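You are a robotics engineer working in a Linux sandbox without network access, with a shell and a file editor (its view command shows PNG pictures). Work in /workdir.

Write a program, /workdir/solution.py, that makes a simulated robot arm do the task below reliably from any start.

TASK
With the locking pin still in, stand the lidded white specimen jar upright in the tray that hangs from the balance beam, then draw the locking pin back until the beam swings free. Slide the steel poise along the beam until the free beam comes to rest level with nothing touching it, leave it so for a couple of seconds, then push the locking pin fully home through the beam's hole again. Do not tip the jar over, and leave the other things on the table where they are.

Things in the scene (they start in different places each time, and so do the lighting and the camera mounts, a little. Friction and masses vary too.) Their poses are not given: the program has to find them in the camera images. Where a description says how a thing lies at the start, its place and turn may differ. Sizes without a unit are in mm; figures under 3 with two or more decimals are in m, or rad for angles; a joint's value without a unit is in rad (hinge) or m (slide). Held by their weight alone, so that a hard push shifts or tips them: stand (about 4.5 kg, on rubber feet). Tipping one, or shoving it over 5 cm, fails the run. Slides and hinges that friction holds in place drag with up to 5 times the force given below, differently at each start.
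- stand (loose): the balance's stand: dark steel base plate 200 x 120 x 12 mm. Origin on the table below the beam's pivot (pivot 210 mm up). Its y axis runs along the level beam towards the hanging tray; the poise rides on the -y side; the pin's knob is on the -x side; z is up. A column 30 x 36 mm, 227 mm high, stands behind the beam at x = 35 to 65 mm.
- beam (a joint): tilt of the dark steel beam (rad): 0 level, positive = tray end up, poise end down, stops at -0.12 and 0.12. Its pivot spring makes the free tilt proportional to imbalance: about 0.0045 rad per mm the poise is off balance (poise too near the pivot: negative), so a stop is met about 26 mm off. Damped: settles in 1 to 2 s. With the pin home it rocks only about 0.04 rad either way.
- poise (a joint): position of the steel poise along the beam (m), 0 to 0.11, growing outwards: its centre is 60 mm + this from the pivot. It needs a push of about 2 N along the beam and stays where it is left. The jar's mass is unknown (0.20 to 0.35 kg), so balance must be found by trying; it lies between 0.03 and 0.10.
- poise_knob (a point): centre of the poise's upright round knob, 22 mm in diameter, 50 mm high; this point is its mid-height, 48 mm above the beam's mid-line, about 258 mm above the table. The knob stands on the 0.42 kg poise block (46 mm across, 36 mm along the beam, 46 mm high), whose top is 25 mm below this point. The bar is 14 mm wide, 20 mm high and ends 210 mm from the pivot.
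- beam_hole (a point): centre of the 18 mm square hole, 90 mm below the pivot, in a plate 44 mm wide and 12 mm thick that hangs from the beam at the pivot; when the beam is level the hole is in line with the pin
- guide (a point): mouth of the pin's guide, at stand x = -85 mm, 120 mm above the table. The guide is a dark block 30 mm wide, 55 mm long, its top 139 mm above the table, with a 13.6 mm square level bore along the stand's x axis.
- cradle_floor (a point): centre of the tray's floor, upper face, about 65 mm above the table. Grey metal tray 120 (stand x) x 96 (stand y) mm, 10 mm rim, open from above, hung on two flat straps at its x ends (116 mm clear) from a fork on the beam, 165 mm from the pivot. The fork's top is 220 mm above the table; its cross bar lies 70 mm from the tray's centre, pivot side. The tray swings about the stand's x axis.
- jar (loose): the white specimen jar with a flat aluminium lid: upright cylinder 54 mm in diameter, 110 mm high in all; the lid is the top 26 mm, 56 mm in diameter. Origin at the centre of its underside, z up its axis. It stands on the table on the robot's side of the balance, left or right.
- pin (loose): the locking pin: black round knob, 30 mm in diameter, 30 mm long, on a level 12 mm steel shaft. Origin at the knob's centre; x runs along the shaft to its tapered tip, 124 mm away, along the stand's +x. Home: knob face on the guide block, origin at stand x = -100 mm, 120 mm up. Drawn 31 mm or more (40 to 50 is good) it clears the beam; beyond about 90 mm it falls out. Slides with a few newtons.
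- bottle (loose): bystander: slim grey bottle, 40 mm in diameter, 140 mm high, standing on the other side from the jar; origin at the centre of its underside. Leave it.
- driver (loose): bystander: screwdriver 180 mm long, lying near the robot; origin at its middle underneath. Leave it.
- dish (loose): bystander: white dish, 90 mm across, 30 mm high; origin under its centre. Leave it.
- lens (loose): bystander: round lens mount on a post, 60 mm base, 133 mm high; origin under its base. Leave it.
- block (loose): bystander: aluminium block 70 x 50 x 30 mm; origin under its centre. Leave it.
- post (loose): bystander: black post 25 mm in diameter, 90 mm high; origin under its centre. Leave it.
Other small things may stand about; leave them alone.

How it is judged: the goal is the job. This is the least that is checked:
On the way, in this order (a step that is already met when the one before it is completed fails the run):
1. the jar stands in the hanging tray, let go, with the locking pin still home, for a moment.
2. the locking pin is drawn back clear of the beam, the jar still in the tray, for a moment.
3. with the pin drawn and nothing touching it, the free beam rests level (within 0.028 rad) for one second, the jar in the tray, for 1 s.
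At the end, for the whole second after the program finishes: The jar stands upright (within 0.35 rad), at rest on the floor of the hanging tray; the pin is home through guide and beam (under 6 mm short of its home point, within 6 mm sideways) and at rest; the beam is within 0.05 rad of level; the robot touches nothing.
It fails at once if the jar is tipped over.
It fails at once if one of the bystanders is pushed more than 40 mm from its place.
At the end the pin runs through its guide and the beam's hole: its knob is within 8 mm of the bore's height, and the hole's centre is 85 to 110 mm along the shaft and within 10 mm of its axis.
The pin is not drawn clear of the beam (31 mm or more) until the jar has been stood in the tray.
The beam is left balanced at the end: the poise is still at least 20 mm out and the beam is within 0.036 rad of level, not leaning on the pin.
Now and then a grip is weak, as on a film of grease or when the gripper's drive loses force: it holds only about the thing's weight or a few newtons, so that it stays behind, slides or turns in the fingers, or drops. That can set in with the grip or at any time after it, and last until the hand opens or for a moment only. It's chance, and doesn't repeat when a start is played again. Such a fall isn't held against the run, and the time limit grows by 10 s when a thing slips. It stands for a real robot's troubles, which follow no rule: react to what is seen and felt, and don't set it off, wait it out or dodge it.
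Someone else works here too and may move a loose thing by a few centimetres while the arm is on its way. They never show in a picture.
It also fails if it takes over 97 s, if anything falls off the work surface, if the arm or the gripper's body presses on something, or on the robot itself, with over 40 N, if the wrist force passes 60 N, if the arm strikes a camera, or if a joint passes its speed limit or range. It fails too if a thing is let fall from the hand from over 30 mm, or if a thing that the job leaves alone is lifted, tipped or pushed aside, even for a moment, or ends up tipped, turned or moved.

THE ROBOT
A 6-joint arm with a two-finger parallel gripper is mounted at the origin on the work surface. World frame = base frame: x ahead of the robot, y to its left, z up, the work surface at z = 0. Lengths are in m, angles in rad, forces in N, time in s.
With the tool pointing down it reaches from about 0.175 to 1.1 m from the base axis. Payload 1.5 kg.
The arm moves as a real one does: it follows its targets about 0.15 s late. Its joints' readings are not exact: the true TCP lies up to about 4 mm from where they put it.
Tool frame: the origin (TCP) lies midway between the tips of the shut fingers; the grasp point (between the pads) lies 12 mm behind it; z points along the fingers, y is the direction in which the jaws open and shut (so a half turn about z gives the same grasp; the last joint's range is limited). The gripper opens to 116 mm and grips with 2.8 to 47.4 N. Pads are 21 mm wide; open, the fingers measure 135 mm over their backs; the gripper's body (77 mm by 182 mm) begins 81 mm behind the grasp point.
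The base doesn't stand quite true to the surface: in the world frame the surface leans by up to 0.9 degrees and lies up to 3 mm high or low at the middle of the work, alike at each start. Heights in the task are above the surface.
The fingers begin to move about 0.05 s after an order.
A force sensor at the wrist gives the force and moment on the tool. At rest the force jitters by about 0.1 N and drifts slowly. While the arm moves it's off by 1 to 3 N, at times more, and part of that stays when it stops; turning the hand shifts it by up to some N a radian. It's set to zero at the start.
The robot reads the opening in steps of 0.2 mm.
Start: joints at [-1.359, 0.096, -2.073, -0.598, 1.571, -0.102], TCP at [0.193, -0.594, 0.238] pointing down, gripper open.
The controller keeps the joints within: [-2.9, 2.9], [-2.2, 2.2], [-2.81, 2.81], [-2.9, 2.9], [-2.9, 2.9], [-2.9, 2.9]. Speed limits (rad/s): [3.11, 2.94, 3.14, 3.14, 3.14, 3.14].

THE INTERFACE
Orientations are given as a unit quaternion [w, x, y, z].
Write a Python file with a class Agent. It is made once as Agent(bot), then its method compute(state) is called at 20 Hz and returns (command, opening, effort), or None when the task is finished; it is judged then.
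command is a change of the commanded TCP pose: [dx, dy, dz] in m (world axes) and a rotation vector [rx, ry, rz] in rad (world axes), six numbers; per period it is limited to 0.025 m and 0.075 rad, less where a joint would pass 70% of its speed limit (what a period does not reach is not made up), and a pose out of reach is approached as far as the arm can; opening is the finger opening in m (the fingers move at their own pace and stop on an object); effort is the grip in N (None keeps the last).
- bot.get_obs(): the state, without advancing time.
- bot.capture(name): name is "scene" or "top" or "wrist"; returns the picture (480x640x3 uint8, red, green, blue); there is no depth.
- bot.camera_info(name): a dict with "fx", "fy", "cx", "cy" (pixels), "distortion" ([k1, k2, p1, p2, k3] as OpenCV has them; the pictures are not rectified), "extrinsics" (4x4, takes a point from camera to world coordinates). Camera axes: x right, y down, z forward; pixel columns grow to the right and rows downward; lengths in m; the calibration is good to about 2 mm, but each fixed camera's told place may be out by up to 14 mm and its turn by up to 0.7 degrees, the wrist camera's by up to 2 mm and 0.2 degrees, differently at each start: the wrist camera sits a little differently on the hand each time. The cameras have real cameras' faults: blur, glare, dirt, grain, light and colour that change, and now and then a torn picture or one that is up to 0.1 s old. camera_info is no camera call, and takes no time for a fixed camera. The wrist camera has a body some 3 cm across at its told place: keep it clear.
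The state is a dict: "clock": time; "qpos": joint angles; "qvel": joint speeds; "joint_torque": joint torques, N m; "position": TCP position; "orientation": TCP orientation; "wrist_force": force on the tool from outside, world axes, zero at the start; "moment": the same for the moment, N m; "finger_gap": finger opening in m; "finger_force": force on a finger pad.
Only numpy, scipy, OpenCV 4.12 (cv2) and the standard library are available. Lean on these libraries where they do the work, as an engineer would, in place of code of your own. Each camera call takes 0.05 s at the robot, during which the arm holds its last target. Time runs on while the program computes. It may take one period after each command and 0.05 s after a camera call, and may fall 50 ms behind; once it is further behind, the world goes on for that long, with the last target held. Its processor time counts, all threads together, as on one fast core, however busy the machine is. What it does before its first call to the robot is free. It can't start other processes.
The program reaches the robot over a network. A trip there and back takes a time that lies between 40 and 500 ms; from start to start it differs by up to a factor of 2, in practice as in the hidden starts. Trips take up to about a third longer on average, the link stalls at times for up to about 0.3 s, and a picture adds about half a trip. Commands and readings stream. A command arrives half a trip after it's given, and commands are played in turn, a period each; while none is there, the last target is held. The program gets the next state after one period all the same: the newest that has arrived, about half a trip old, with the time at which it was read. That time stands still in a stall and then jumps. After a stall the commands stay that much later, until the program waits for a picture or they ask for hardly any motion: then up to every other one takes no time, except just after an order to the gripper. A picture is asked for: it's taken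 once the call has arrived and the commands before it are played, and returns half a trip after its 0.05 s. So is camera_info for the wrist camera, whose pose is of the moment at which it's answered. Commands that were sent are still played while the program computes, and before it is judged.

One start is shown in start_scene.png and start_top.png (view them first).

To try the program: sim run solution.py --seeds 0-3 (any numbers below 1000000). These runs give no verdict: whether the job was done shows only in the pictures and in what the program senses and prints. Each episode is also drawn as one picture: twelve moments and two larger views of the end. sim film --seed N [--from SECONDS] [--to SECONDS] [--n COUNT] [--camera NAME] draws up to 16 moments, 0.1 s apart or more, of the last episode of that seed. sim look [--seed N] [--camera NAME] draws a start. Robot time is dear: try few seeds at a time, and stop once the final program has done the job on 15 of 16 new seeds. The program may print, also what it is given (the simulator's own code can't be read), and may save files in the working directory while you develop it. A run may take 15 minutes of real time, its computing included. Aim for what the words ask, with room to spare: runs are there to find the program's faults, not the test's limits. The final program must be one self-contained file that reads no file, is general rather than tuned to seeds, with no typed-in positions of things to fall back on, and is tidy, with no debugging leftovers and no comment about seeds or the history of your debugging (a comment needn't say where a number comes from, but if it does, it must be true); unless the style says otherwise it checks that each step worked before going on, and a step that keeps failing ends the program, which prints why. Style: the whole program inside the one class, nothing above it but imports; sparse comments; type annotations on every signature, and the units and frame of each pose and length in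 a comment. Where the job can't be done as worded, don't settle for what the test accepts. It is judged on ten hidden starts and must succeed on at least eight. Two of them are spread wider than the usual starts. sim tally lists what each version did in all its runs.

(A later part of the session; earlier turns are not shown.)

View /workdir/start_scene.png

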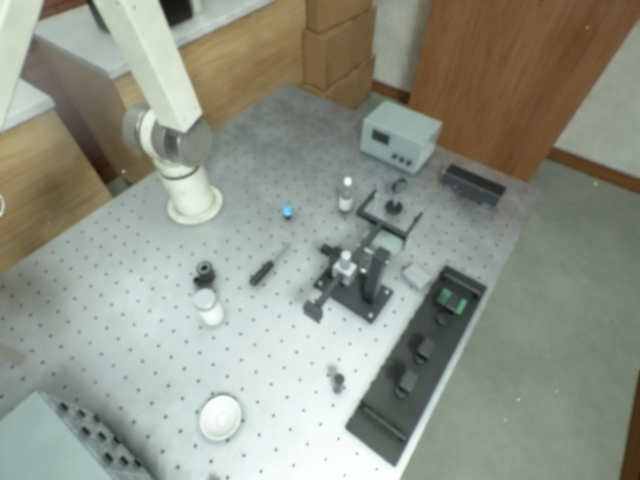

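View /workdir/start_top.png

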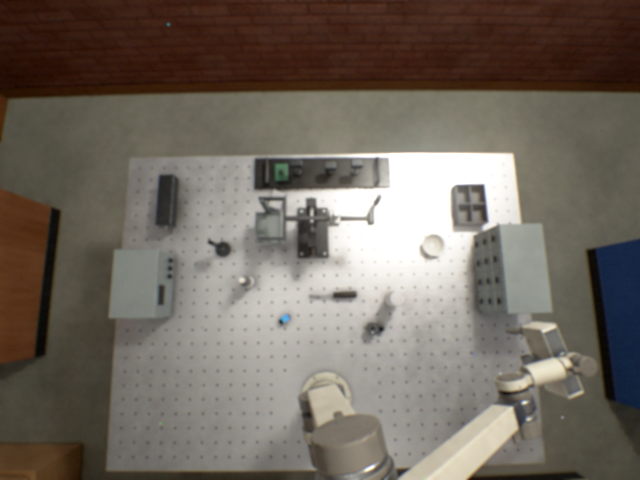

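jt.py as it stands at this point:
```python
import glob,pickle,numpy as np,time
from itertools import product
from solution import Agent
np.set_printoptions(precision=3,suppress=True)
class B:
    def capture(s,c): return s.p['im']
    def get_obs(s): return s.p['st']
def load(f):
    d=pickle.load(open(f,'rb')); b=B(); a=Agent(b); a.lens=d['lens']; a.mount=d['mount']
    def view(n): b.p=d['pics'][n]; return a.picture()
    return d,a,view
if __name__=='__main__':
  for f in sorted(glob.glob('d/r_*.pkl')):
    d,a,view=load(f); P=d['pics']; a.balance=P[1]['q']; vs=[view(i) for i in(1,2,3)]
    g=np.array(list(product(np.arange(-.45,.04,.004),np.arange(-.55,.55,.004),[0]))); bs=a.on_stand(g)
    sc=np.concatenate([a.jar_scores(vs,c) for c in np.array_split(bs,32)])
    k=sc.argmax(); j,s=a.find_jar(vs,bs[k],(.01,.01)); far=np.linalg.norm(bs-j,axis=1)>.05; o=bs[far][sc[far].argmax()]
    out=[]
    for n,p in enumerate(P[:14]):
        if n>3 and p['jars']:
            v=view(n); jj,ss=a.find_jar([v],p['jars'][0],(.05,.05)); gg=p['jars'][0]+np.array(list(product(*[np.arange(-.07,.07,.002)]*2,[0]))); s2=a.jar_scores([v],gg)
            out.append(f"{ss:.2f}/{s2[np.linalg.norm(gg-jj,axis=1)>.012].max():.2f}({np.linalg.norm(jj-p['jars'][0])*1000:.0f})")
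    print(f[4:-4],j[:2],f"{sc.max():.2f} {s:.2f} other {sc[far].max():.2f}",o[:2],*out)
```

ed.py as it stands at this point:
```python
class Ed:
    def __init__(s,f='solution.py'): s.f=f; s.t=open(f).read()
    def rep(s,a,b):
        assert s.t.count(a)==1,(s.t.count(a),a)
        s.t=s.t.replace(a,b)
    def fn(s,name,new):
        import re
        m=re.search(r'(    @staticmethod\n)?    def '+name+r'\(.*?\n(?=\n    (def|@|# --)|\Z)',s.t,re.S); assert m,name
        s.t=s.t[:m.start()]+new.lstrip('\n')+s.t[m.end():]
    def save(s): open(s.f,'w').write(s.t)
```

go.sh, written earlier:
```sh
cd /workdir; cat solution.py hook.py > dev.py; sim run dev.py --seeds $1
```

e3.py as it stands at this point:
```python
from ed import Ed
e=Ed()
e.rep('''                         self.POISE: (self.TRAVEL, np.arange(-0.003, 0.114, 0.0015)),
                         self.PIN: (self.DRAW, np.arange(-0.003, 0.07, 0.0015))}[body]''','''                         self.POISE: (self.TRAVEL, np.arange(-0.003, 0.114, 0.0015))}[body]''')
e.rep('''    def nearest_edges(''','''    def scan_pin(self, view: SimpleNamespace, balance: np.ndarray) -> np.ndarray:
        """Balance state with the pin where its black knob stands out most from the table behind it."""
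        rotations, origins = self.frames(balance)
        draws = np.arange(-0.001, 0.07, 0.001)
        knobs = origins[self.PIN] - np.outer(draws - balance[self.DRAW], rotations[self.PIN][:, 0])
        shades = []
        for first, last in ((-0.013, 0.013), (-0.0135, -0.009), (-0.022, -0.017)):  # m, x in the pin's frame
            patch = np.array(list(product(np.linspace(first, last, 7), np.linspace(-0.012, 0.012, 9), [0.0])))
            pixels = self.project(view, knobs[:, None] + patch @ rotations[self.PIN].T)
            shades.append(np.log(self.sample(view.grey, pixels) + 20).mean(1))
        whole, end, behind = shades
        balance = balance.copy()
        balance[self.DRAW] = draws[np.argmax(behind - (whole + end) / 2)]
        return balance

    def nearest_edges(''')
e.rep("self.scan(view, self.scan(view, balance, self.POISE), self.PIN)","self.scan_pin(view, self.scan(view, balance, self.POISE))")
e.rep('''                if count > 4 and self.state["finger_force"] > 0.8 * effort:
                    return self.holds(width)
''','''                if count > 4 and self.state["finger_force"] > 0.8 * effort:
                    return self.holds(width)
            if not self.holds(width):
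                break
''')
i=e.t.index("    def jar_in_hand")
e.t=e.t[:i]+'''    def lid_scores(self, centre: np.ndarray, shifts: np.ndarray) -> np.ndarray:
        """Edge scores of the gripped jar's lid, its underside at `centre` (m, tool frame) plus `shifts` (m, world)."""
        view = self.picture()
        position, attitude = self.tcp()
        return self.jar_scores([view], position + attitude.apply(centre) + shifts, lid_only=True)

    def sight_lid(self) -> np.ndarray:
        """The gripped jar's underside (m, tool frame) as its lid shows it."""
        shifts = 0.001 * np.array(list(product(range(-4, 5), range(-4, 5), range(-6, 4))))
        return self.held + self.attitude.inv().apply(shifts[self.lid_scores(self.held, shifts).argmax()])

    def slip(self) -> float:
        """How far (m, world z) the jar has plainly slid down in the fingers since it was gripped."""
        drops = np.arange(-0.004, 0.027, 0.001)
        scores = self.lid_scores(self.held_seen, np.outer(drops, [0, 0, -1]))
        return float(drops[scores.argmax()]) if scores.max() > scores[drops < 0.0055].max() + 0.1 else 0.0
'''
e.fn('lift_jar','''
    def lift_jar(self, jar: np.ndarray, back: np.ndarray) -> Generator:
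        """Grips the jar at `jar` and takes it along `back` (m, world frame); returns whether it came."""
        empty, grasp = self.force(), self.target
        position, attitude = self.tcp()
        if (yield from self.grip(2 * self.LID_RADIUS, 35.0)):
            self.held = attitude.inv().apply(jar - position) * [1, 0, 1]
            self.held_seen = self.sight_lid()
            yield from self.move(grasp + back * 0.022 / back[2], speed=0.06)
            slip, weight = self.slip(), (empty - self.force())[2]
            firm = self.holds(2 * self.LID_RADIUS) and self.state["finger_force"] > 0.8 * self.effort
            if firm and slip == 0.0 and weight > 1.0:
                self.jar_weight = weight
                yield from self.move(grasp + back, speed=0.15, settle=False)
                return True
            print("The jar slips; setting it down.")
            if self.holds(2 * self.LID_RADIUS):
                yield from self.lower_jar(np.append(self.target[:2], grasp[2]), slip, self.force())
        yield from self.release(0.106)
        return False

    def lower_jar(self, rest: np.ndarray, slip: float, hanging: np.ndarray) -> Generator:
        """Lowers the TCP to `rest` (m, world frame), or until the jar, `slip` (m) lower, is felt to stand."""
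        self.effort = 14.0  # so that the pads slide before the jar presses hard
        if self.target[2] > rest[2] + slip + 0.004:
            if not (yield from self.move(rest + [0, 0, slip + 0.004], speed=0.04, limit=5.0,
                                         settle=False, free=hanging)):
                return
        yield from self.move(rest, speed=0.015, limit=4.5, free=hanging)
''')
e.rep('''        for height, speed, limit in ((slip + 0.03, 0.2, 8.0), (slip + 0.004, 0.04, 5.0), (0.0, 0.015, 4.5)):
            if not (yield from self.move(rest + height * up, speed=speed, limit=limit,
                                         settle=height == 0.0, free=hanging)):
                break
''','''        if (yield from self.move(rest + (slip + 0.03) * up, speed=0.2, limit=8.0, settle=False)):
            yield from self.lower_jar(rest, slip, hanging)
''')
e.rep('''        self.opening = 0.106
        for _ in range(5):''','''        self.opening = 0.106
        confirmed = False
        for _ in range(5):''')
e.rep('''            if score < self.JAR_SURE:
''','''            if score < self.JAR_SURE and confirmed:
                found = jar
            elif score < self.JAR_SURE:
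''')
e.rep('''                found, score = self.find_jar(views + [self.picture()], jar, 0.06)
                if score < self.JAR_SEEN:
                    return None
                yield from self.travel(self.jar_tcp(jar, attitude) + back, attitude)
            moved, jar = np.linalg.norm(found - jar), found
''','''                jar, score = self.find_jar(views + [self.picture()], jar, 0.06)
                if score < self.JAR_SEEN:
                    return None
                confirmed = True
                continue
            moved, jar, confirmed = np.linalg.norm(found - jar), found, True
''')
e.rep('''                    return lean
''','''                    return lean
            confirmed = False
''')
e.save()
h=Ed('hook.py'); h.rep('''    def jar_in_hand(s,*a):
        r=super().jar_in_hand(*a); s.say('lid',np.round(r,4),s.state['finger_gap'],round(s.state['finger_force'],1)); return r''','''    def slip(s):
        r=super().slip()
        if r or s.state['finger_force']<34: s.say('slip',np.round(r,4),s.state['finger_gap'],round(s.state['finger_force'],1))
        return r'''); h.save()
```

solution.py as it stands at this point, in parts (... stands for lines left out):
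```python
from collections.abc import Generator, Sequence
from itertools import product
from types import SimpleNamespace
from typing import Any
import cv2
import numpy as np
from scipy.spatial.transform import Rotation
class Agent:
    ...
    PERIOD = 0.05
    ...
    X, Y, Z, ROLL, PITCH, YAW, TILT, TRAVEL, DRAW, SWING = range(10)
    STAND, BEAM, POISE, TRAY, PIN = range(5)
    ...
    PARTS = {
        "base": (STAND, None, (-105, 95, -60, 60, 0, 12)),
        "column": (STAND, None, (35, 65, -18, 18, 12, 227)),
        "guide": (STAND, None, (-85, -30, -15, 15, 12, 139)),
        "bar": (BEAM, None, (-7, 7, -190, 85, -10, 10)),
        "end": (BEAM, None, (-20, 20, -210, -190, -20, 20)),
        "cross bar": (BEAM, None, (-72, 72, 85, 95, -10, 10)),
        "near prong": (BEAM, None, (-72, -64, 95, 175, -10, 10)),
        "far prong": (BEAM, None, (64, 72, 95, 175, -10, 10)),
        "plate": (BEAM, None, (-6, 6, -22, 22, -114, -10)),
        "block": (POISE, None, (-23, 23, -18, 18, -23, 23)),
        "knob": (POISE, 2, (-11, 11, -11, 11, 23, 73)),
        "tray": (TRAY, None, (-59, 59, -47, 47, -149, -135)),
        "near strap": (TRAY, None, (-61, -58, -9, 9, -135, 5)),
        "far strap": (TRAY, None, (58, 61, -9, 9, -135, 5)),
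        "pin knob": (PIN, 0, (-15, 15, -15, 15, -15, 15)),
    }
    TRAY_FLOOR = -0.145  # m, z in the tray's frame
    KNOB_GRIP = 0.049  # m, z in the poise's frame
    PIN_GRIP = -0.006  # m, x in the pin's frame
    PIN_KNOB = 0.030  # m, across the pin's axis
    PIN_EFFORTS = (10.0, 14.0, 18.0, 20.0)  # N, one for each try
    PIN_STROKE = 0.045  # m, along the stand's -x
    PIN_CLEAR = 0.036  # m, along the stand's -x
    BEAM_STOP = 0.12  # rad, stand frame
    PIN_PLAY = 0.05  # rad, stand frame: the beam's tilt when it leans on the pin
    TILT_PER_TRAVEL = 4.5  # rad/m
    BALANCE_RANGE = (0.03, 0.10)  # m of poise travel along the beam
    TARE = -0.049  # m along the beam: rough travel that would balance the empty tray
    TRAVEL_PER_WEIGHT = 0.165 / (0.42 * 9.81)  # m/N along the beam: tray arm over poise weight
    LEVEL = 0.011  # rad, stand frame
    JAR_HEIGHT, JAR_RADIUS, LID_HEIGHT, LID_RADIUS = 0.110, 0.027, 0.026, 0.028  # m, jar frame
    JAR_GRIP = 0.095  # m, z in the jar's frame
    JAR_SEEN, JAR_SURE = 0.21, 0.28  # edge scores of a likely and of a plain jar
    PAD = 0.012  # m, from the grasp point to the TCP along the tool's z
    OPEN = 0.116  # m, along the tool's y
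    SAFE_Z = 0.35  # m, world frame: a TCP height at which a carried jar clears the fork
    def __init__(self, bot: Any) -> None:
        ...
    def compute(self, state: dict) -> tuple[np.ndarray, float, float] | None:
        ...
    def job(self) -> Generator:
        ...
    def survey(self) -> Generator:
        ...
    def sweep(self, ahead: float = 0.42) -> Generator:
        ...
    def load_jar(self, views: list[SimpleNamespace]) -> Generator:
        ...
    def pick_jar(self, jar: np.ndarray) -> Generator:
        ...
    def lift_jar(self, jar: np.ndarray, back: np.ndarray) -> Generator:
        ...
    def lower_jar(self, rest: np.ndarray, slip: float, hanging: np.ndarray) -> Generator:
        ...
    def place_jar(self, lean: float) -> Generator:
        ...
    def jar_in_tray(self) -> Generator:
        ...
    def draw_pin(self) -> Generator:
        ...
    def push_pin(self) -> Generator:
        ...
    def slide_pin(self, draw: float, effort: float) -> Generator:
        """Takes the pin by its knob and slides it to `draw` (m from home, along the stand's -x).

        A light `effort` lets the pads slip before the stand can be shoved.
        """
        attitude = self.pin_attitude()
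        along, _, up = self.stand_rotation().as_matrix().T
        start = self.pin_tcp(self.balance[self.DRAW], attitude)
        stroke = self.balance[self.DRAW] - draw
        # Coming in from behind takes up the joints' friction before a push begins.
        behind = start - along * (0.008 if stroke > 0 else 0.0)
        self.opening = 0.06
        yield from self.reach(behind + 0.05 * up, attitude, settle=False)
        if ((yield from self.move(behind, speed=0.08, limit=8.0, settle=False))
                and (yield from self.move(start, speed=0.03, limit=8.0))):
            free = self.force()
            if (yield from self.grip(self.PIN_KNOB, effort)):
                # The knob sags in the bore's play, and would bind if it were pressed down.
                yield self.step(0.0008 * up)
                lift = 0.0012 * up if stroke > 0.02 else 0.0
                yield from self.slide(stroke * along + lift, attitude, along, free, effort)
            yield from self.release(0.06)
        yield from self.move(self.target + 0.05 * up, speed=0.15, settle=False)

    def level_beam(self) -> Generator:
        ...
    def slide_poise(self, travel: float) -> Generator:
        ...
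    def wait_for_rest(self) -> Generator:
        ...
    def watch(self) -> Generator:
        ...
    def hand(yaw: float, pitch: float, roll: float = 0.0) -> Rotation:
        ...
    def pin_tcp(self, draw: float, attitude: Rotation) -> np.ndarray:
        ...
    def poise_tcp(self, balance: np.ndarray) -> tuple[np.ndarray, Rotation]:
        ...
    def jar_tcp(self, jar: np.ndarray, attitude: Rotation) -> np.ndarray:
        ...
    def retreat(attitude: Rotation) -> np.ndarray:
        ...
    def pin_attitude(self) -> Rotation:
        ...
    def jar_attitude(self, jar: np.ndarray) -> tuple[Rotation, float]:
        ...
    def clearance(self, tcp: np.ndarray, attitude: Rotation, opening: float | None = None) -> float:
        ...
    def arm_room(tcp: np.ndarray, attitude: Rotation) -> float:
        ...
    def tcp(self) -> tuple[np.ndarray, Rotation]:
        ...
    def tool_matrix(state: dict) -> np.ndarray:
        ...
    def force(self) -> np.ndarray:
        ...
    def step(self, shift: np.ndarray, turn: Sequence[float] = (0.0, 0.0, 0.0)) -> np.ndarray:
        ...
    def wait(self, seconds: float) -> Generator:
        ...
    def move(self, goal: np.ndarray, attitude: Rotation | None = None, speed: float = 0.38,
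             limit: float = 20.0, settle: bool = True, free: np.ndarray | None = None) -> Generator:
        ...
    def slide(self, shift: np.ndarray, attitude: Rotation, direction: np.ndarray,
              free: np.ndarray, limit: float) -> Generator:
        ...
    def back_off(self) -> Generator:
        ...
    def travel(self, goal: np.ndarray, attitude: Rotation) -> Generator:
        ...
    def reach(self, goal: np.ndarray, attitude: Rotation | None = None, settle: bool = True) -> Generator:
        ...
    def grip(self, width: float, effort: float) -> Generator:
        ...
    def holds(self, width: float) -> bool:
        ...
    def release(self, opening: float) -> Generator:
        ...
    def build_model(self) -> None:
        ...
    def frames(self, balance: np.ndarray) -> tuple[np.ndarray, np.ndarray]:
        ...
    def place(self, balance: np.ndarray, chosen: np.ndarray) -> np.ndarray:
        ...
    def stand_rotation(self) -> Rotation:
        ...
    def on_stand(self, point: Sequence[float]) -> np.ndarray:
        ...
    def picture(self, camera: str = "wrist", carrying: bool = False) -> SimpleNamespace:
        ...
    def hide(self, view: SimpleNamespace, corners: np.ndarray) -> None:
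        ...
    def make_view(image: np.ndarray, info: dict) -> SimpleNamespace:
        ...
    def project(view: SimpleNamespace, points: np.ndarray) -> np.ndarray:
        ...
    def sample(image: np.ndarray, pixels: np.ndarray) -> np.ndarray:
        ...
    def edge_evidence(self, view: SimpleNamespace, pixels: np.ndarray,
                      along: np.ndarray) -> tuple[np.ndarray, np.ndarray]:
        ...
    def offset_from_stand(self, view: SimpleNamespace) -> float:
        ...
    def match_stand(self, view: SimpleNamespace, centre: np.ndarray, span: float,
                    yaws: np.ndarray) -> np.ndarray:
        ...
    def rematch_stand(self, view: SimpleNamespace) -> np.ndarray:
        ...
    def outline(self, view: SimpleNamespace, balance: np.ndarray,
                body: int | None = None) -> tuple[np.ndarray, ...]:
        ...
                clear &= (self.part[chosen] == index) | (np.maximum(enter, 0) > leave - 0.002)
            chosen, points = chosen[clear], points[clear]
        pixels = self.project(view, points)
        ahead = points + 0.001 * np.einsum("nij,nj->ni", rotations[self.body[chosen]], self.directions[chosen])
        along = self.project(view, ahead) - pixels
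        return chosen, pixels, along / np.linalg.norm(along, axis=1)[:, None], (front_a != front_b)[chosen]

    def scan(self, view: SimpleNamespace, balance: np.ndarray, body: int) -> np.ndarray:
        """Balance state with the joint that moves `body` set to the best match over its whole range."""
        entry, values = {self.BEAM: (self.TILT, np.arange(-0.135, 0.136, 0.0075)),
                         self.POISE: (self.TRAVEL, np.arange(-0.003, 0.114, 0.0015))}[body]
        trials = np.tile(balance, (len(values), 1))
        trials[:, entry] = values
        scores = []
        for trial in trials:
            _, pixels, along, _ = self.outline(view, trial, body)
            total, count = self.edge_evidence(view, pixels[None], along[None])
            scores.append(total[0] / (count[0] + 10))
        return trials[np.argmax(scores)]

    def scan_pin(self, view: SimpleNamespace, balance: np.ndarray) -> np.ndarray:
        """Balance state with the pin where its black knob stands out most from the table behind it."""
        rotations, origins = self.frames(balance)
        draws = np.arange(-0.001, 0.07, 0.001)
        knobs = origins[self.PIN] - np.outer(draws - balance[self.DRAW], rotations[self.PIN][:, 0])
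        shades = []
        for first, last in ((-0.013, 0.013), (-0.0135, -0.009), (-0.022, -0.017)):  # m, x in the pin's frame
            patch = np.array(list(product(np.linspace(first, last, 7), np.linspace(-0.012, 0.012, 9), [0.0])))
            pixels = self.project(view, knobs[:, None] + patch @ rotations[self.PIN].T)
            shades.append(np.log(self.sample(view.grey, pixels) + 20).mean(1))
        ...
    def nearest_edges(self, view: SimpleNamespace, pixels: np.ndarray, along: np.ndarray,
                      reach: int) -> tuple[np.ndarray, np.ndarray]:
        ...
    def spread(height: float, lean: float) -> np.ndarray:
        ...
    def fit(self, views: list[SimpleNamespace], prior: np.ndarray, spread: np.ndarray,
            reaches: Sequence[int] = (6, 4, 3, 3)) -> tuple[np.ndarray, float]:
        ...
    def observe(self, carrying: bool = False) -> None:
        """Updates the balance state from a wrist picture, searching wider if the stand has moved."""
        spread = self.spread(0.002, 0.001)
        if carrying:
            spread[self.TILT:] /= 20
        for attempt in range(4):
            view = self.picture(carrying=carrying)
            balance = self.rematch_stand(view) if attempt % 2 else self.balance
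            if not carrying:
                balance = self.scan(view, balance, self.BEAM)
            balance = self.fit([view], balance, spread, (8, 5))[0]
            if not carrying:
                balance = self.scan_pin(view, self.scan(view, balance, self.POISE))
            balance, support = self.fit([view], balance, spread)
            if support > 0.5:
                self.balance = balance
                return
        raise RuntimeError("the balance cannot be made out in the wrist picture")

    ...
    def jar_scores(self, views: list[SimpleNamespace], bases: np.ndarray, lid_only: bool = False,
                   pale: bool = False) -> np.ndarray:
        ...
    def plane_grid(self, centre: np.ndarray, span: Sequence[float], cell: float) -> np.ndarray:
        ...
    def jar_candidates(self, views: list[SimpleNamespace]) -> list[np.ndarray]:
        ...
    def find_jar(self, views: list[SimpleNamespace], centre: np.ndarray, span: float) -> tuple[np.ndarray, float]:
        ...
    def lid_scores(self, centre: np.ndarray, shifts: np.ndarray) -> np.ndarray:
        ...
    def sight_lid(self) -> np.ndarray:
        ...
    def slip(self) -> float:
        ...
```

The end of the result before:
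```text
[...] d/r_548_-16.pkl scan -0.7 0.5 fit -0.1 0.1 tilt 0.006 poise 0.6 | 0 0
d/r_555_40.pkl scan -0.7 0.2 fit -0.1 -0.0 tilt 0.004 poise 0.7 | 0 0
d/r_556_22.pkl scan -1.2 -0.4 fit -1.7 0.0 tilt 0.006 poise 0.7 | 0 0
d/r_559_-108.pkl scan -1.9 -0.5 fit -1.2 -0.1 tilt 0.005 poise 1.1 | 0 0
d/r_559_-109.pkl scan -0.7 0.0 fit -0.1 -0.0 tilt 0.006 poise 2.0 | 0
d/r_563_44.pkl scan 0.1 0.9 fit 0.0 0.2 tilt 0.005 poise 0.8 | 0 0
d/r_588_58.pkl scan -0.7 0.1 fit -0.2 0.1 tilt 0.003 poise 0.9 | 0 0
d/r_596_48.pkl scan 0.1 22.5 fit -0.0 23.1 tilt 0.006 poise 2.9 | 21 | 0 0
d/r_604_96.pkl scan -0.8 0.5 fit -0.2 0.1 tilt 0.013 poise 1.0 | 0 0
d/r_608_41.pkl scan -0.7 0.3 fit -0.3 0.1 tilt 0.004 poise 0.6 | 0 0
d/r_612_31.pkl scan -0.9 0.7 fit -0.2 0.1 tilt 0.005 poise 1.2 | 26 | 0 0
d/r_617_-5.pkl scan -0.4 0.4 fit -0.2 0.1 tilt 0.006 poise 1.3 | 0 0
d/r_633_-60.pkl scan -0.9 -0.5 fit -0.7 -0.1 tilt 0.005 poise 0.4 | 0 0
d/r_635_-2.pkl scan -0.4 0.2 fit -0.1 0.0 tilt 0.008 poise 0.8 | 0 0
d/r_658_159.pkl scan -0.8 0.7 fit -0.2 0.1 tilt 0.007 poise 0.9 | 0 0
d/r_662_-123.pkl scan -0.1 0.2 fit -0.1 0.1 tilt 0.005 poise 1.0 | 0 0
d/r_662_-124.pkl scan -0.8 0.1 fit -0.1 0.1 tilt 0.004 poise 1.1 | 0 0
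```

```bash
cd /workdir; cat > pv.py <<'E'
from jt import *
import cv2
rows=[]
for f in sorted(glob.glob('d/r_*.pkl')):
    d,a,view=load(f); P=d['pics']; ns=[n for n,p in enumerate(P) if n>4 and 'mask' in p and p['st']['finger_gap']>.11]
    if not ns: continue
    for n in (ns[0],ns[2]):
        v=view(n); a.balance=P[n]['q']; X,Y=np.meshgrid(np.arange(-.02,-.2,-.0005),np.arange(.04,-.04,-.0005),indexing='ij')
        px=a.project(v,a.on_stand(np.c_[X.ravel(),Y.ravel(),0*X.ravel()+.12])).reshape(*X.shape,2)
        im=(255*(a.sample(v.grey,px)/255)**.6).astype('u1'); cv2.putText(im,f[4:-4],(0,355),0,.5,255); rows.append(im)
while len(rows)%12: rows.append(rows[0]*0)
cv2.imwrite('d/m.png',np.vstack([np.hstack(rows[i:i+12]) for i in range(0,len(rows),12)]))
E
python3 pv.py
```

View /workdir/d/m.png

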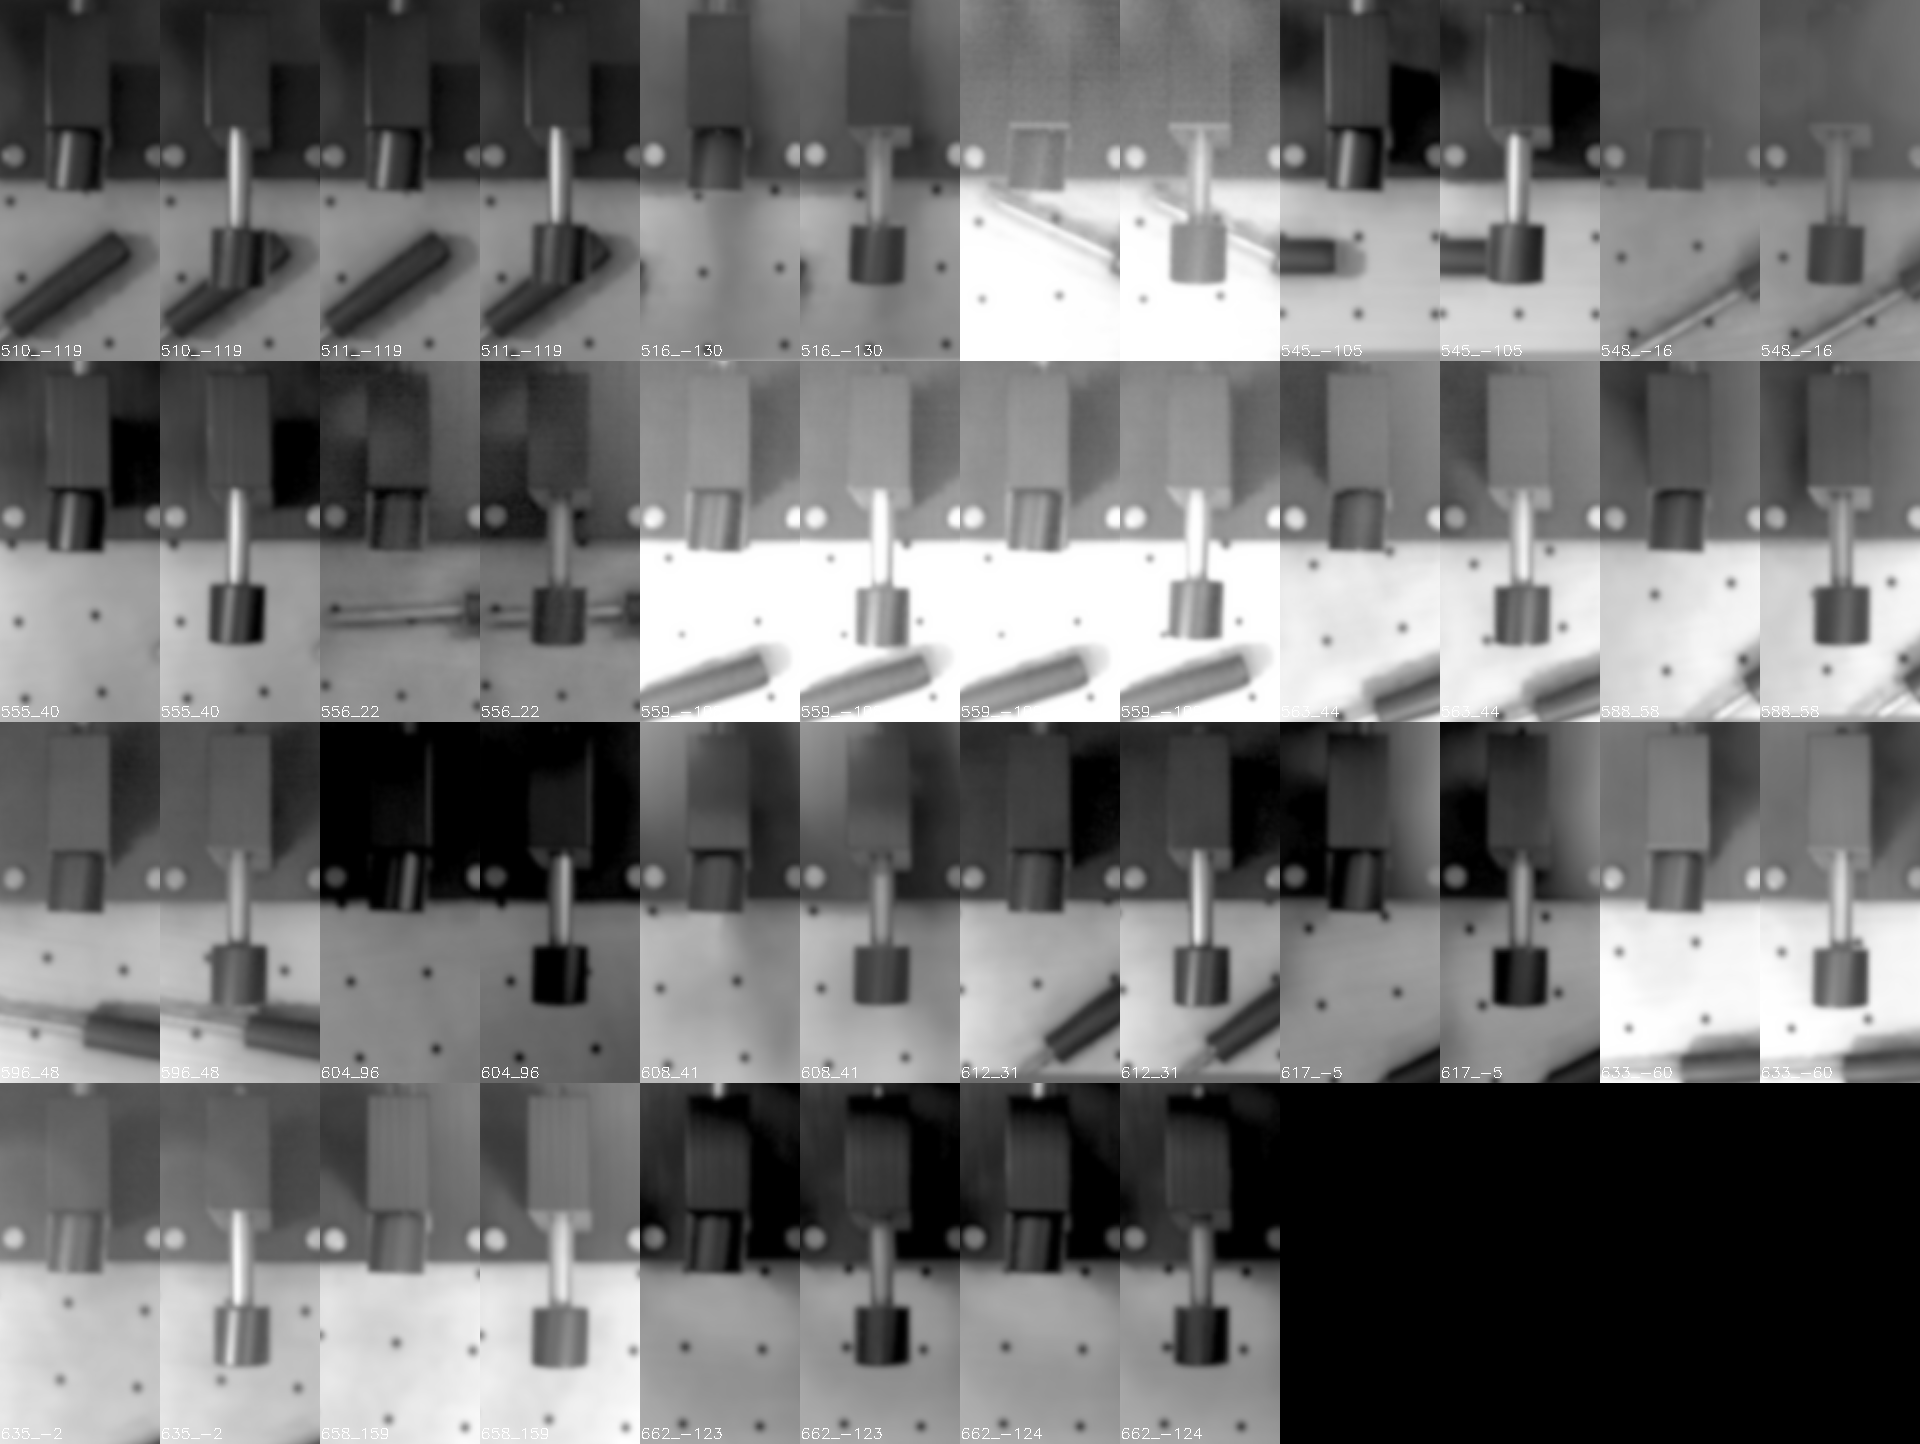

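```bash
cd /workdir; cat > pt2.py <<'E'
from jt import *
D=[]
for f in sorted(glob.glob('d/r_*.pkl')):
    d,a,view=load(f); P=d['pics']
    for n,p in enumerate(P):
        if n>4 and 'mask' in p and p['st']['finger_gap']>.11:
            v=view(n); q=p['q'].copy()
            if '516' in f and n>=24: q[8]=0
            R,o=a.frames(q); dr=np.arange(-.001,.07,.001); kn=o[4]-np.outer(dr-q[8],R[4][:,0]); sh=[]
            for f0,l in((-.013,.013),(-.0135,-.009),(-.022,-.017),(.009,.0135),(.017,.022)):
                pa=np.array(list(product(np.linspace(f0,l,7),np.linspace(-.012,.012,9),[0.])))
                sh.append(np.log(a.sample(v.grey,a.project(v,kn[:,None]+pa@R[4].T))+20).mean(1))
            E=[]
            for x in dr:
                t=q.copy();t[8]=x;_,px,al,_=a.outline(v,t,4);s,c=a.edge_evidence(v,px[None],al[None]);E.append(s[0]/(c[0]+10))
            D.append((f,abs(dr-q[8]),np.array(E),np.array(sh)))
for wc,wf in product((0,.15,.3,.5,1),(0,.5,1)):
    m=[]
    for f,e,E,s in D:
        c=s[2]-(s[0]+s[1])/2; sc=E+wc*(c+wf*np.maximum(s[4]-(s[3]+s[0])/2,0))/c.max(); m.append((round(sc[e<.002].max()-sc[e>.005].max(),2),f[4:-4]))
    print(wc,wf,[(float(a),b) for a,b in sorted(m)[:4]],np.median([x[0] for x in m]))
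E
OMP_NUM_THREADS=1 python3 pt2.py
```

```text
0 0 [(-0.04, '516_-130'), (-0.0, '516_-130'), (0.03, '516_-130'), (0.04, '516_-130')] 0.17
0 0.5 [(-0.04, '516_-130'), (-0.0, '516_-130'), (0.03, '516_-130'), (0.04, '516_-130')] 0.17
0 1 [(-0.04, '516_-130'), (-0.0, '516_-130'), (0.03, '516_-130'), (0.04, '516_-130')] 0.17
0.15 0 [(0.03, '511_-119'), (0.05, '511_-119'), (0.07, '511_-119'), (0.07, '511_-119')] 0.25
0.15 0.5 [(0.15, '516_-130'), (0.16, '511_-119'), (0.16, '531_49'), (0.17, '511_-119')] 0.29
0.15 1 [(0.16, '516_-130'), (0.16, '531_49'), (0.17, '511_-119'), (0.17, '531_49')] 0.33
0.3 0 [(-0.07, '511_-119'), (-0.05, '511_-119'), (-0.03, '511_-119'), (-0.02, '511_-119')] 0.33
0.3 0.5 [(0.18, '511_-119'), (0.19, '511_-119'), (0.21, '511_-119'), (0.21, '511_-119')] 0.41
0.3 1 [(0.16, '511_-119'), (0.18, '510_-119'), (0.19, '510_-119'), (0.24, '531_49')] 0.47
0.5 0 [(-0.21, '511_-119'), (-0.2, '511_-119'), (-0.2, '511_-119'), (-0.19, '511_-119')] 0.44
0.5 0.5 [(0.2, '511_-119'), (0.2, '511_-119'), (0.2, '511_-119'), (0.22, '511_-119')] 0.55
0.5 1 [(0.14, '511_-119'), (0.16, '510_-119'), (0.18, '510_-119'), (0.33, '604_96')] 0.66
1 0 [(-0.66, '511_-119'), (-0.65, '511_-119'), (-0.64, '511_-119'), (-0.64, '511_-119')] 0.66
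1 0.5 [(0.14, '511_-119'), (0.14, '511_-119'), (0.15, '511_-119'), (0.17, '511_-119')] 0.915
1 1 [(0.11, '511_-119'), (0.13, '510_-119'), (0.16, '510_-119'), (0.54, '604_96')] 1.14
```

```bash
cd /workdir; cat > e4.py <<'E'
from ed import Ed
e=Ed()
e.fn('scan','''
    def scan(self, view: SimpleNamespace, balance: np.ndarray, body: int) -> np.ndarray:
        """Balance state with the joint that moves `body` set to the best match over its whole range."""
        entry, values = {self.BEAM: (self.TILT, np.arange(-0.135, 0.136, 0.0075)),
                         self.POISE: (self.TRAVEL, np.arange(-0.003, 0.114, 0.0015)),
                         self.PIN: (self.DRAW, np.arange(-0.001, 0.07, 0.001))}[body]
        trials = np.tile(balance, (len(values), 1))
        trials[:, entry] = values
        scores = np.zeros(len(values))
        for index, trial in enumerate(trials):
            _, pixels, along, _ = self.outline(view, trial, body)
            total, count = self.edge_evidence(view, pixels[None], along[None])
            scores[index] = total[0] / (count[0] + 10)
        if body == self.PIN:
            scores += 0.35 * self.knob_contrast(view, balance, values)
            scores += 0.08 * (np.abs(values - balance[entry]) < 0.004)
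        return trials[scores.argmax()]
''')
e.fn('scan_pin','''
    def knob_contrast(self, view: SimpleNamespace, balance: np.ndarray, draws: np.ndarray) -> np.ndarray:
        """How much darker than the table at its ends the pin's knob looks at `draws` (m, stand's -x)."""
        rotations, origins = self.frames(balance)
        knobs = origins[self.PIN] - np.outer(draws - balance[self.DRAW], rotations[self.PIN][:, 0])
        shades = []
        for limits in ((-22, -17), (-13.5, -9), (-13, 13), (9, 13.5), (17, 22)):  # mm, x in the pin's frame
            patch = np.array(list(product(np.linspace(*limits, 7), np.linspace(-12, 12, 9), [0]))) / 1000
            pixels = self.project(view, knobs[:, None] + patch @ rotations[self.PIN].T)
            shades.append(np.log(self.sample(view.grey, pixels) + 20).mean(1))
        behind, rear, whole, front, ahead = shades
        at_rear, at_front = behind - (rear + whole) / 2, ahead - (front + whole) / 2
        return (at_rear + 0.5 * np.maximum(at_front, 0)) / max(at_rear.max(), 0.05)
''')
e.rep("self.scan_pin(view, self.scan(view, balance, self.POISE))","self.scan(view, self.scan(view, balance, self.POISE), self.PIN)")
e.rep("                yield from self.slide(stroke * along + lift, attitude, along, free, effort)\n","""                yield from self.slide(stroke * along + lift, attitude, along, free, effort)
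                self.balance[self.DRAW] -= (self.tcp()[0] - start) @ along
""")
e.save()
E
python3 e4.py && bash go.sh 27,24 | grep -v -e pinatt -e drawn; cp dev.py dev3.py; cat >> dev3.py <<'E'
    def jar_attitude(s,j): return s.stand_rotation()*s.hand(0,-1.0),-1.0
    def draw_pin(s):
        raise RuntimeError('jar only')
        yield
E
sim run dev3.py --seeds 7; sim film --seed 7 --from 12 --to 34 --n 12
```

View /workdir/pics/part_0_27.png

```text
seed 27: ran (59.82 s, 2.03 s of it while the program computed)
  peaks (forces smoothed over 0.04 s; joint_speed as a share of its limit): {'wrist_N': 18.98, 'joint_speed': 0.54}; upsets: ['jar was moved 32 mm at 11.3 s']
  printed:
    7.6 fit [1, 2, 3, 4] [ 0.5158 -0.13    0.0022 -0.0063 -0.015  -0.0659  0.0515  0.0174 -0.0002  0.0062] 0.71
    7.6 cands [ 0.504 -0.272] [ 0.44  -0.124] [0.417 0.225] stand [-0.002 -0.142  0.   ]
    7.6 jaratt [-0. -0.  1.] 0.025
    12.2 jar [5] [ 0.4703 -0.2498  0.0024] d [-0.034  0.022 -0.001] 0.39
    12.2 jaratt [-0.  -0.  -0.6] 0.022
    16.6 jar [6] [ 0.4788 -0.2493  0.0025] d [0.009 0.    0.   ] 0.42
    18.9 jar [7] [ 0.4813 -0.2495  0.0025] d [ 0.002 -0.     0.   ] 0.25
    25.1 fit [10] [ 0.5142 -0.1262  0.0018 -0.0062 -0.0152 -0.0648  0.0517  0.0174 -0.0002  0.0062] 0.74
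    32.2 fit [12] [ 0.5157 -0.1296  0.0047 -0.0063 -0.0151 -0.0662 -0.0558  0.0172 -0.0007 -0.0129] 0.67
    32.5 jar [13] [0.5235 0.0369 0.0594] d [-0.002  0.004 -0.   ] 0.32
    37.9 slide 2.5 s err [-0.8  0.2  1.7] Fmax [2.1 6.7 4.4] Fend [-0.1 -0.1 -1.3] gap 0.0297 10.0 W 2.69
    40.1 fit [14] [ 0.5159 -0.1292  0.0048 -0.0065 -0.0151 -0.0659 -0.1205  0.0166  0.0473 -0.0123] 0.73
    45.5 slide 1.9 s err [ 0.   0.5 -0.2] Fmax [4.7 8.3 4.8] Fend [ 3.5  7.5 -4.8] gap 0.0217 12.0 W 2.69
    48.0 fit [16] [ 0.5155 -0.1286  0.0039 -0.0067 -0.0151 -0.0654 -0.0063  0.062   0.0485 -0.0119] 0.71
    56.1 slide 2.1 s err [-1.3  0.7  0. ] Fmax [14.   3.  12.1] Fend [-14.    2.6  12.1] gap 0.0297 10.1 W 2.69
    58.4 fit [19] [ 0.5154 -0.1292  0.0041 -0.0069 -0.0149 -0.0655 -0.0049  0.0619 -0.0004 -0.0121] 0.71
    Done at 58.4 s: the jar balances with the poise 62 mm out, and the pin is home.
    saved 515_-129
seed 24: ran (66.57 s, 1.79 s of it while the program computed)
  peaks (forces smoothed over 0.04 s; joint_speed as a share of its limit): {'wrist_N': 19.44, 'joint_speed': 0.39}; upsets: ['jar was moved 35 mm at 11.2 s']
  printed:
    7.9 fit [1, 2, 3, 4] [ 0.5452 -0.1048  0.0032 -0.0026 -0.0156 -0.0005  0.0579  0.0141 -0.0005 -0.0012] 0.68
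    7.9 cands [ 0.486 -0.272] [ 0.551 -0.242] [0.427 0.296] stand [-0.059 -0.167  0.   ]
    7.9 jaratt [-0.  -0.  -0.3] 0.023
    12.3 jar [5] [ 0.4536 -0.2848  0.0023] d [-0.033 -0.013 -0.   ] 0.15
    14.5 jar [5, 6] [ 0.4541 -0.2853  0.0023] d [-0.032 -0.013 -0.   ] 0.25
    16.9 jar [7] [ 0.4741 -0.2828  0.0026] d [0.02  0.002 0.   ] 0.14
    18.6 jar [8] [ 0.4546 -0.2863  0.0023] d [ 0.    -0.001  0.   ] 0.23
    30.3 fit [13] [ 0.5452 -0.1045  0.004  -0.0026 -0.0163  0.0009 -0.0571  0.0142  0.0001 -0.0086] 0.72
    30.6 jar [14] [0.5437 0.0627 0.0591] d [-0.001  0.003 -0.   ] 0.25
    35.3 slide 1.9 s err [ 0.1 -0.1  0.8] Fmax [1.6 2.3 2.3] Fend [ 0.5  1.  -0.4] gap 0.0299 9.8 W 2.33
    37.5 fit [15] [ 0.5459 -0.1046  0.0056 -0.0027 -0.0163  0.0006 -0.1229  0.0141  0.0464 -0.0114] 0.76
    43.3 slide 2.3 s err [-0.   0.1 -1.3] Fmax [ 7.  10.3  5.6] Fend [ 2.6  9.4 -5.4] gap 0.0217 11.9 W 2.33
    46.0 fit [17] [ 0.5453 -0.1044  0.0045 -0.003  -0.0162  0.0003 -0.0155  0.0445  0.0464 -0.009 ] 0.72
    51.9 slide 2.4 s err [-0.5 -0.2 -1.6] Fmax [8.6 9.4 3.6] Fend [-0.3  9.2 -1.8] gap 0.0217 12.0 W 2.33
    54.8 fit [19] [ 0.545  -0.1046  0.0043 -0.0032 -0.0163 -0.0032  0.0004  0.0482  0.0465 -0.0085] 0.73
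    62.9 slide 2.0 s err [-1.3 -0.3  0.4] Fmax [14.   2.1 10. ] Fend [-14.   -2.1  10. ] gap 0.0297 10.0 W 2.33
    65.1 fit [22] [ 0.545  -0.1051  0.0045 -0.0035 -0.0164 -0.0036  0.0001  0.0483 -0.0003 -0.0076] 0.71
    Done at 65.1 s: the jar balances with the poise 48 mm out, and the pin is home.
    saved 545_-105
2 run
seed 7: ran (13.81 s, 1.47 s of it while the program computed)
  peaks (forces smoothed over 0.04 s; joint_speed as a share of its limit): {'wrist_N': 23.43, 'joint_speed': 0.31}
  printed:
    7.6 fit [1, 2, 3, 4] [ 0.6074  0.0398  0.0029 -0.0061 -0.0136 -0.1026  0.053   0.009  -0.0003  0.0051] 0.69
    7.6 cands [ 0.423 -0.23 ] [ 0.504 -0.426] [0.548 0.46 ] stand [-0.156 -0.287  0.   ]
    12.4 move False None err [ 4.1 -2.7  9.5] Fpk [ 1.5 -6.  23.1] Fend [ 0.1  0.6 14.6] gap 0.106 5.4
    Stopped at 12.4 s: the hand ran into something
    saved 607_40
seed 7 drawn, picture: /workdir/pics/film_49_7.png
1 run
picture: /workdir/pics/part_1_7.png
```

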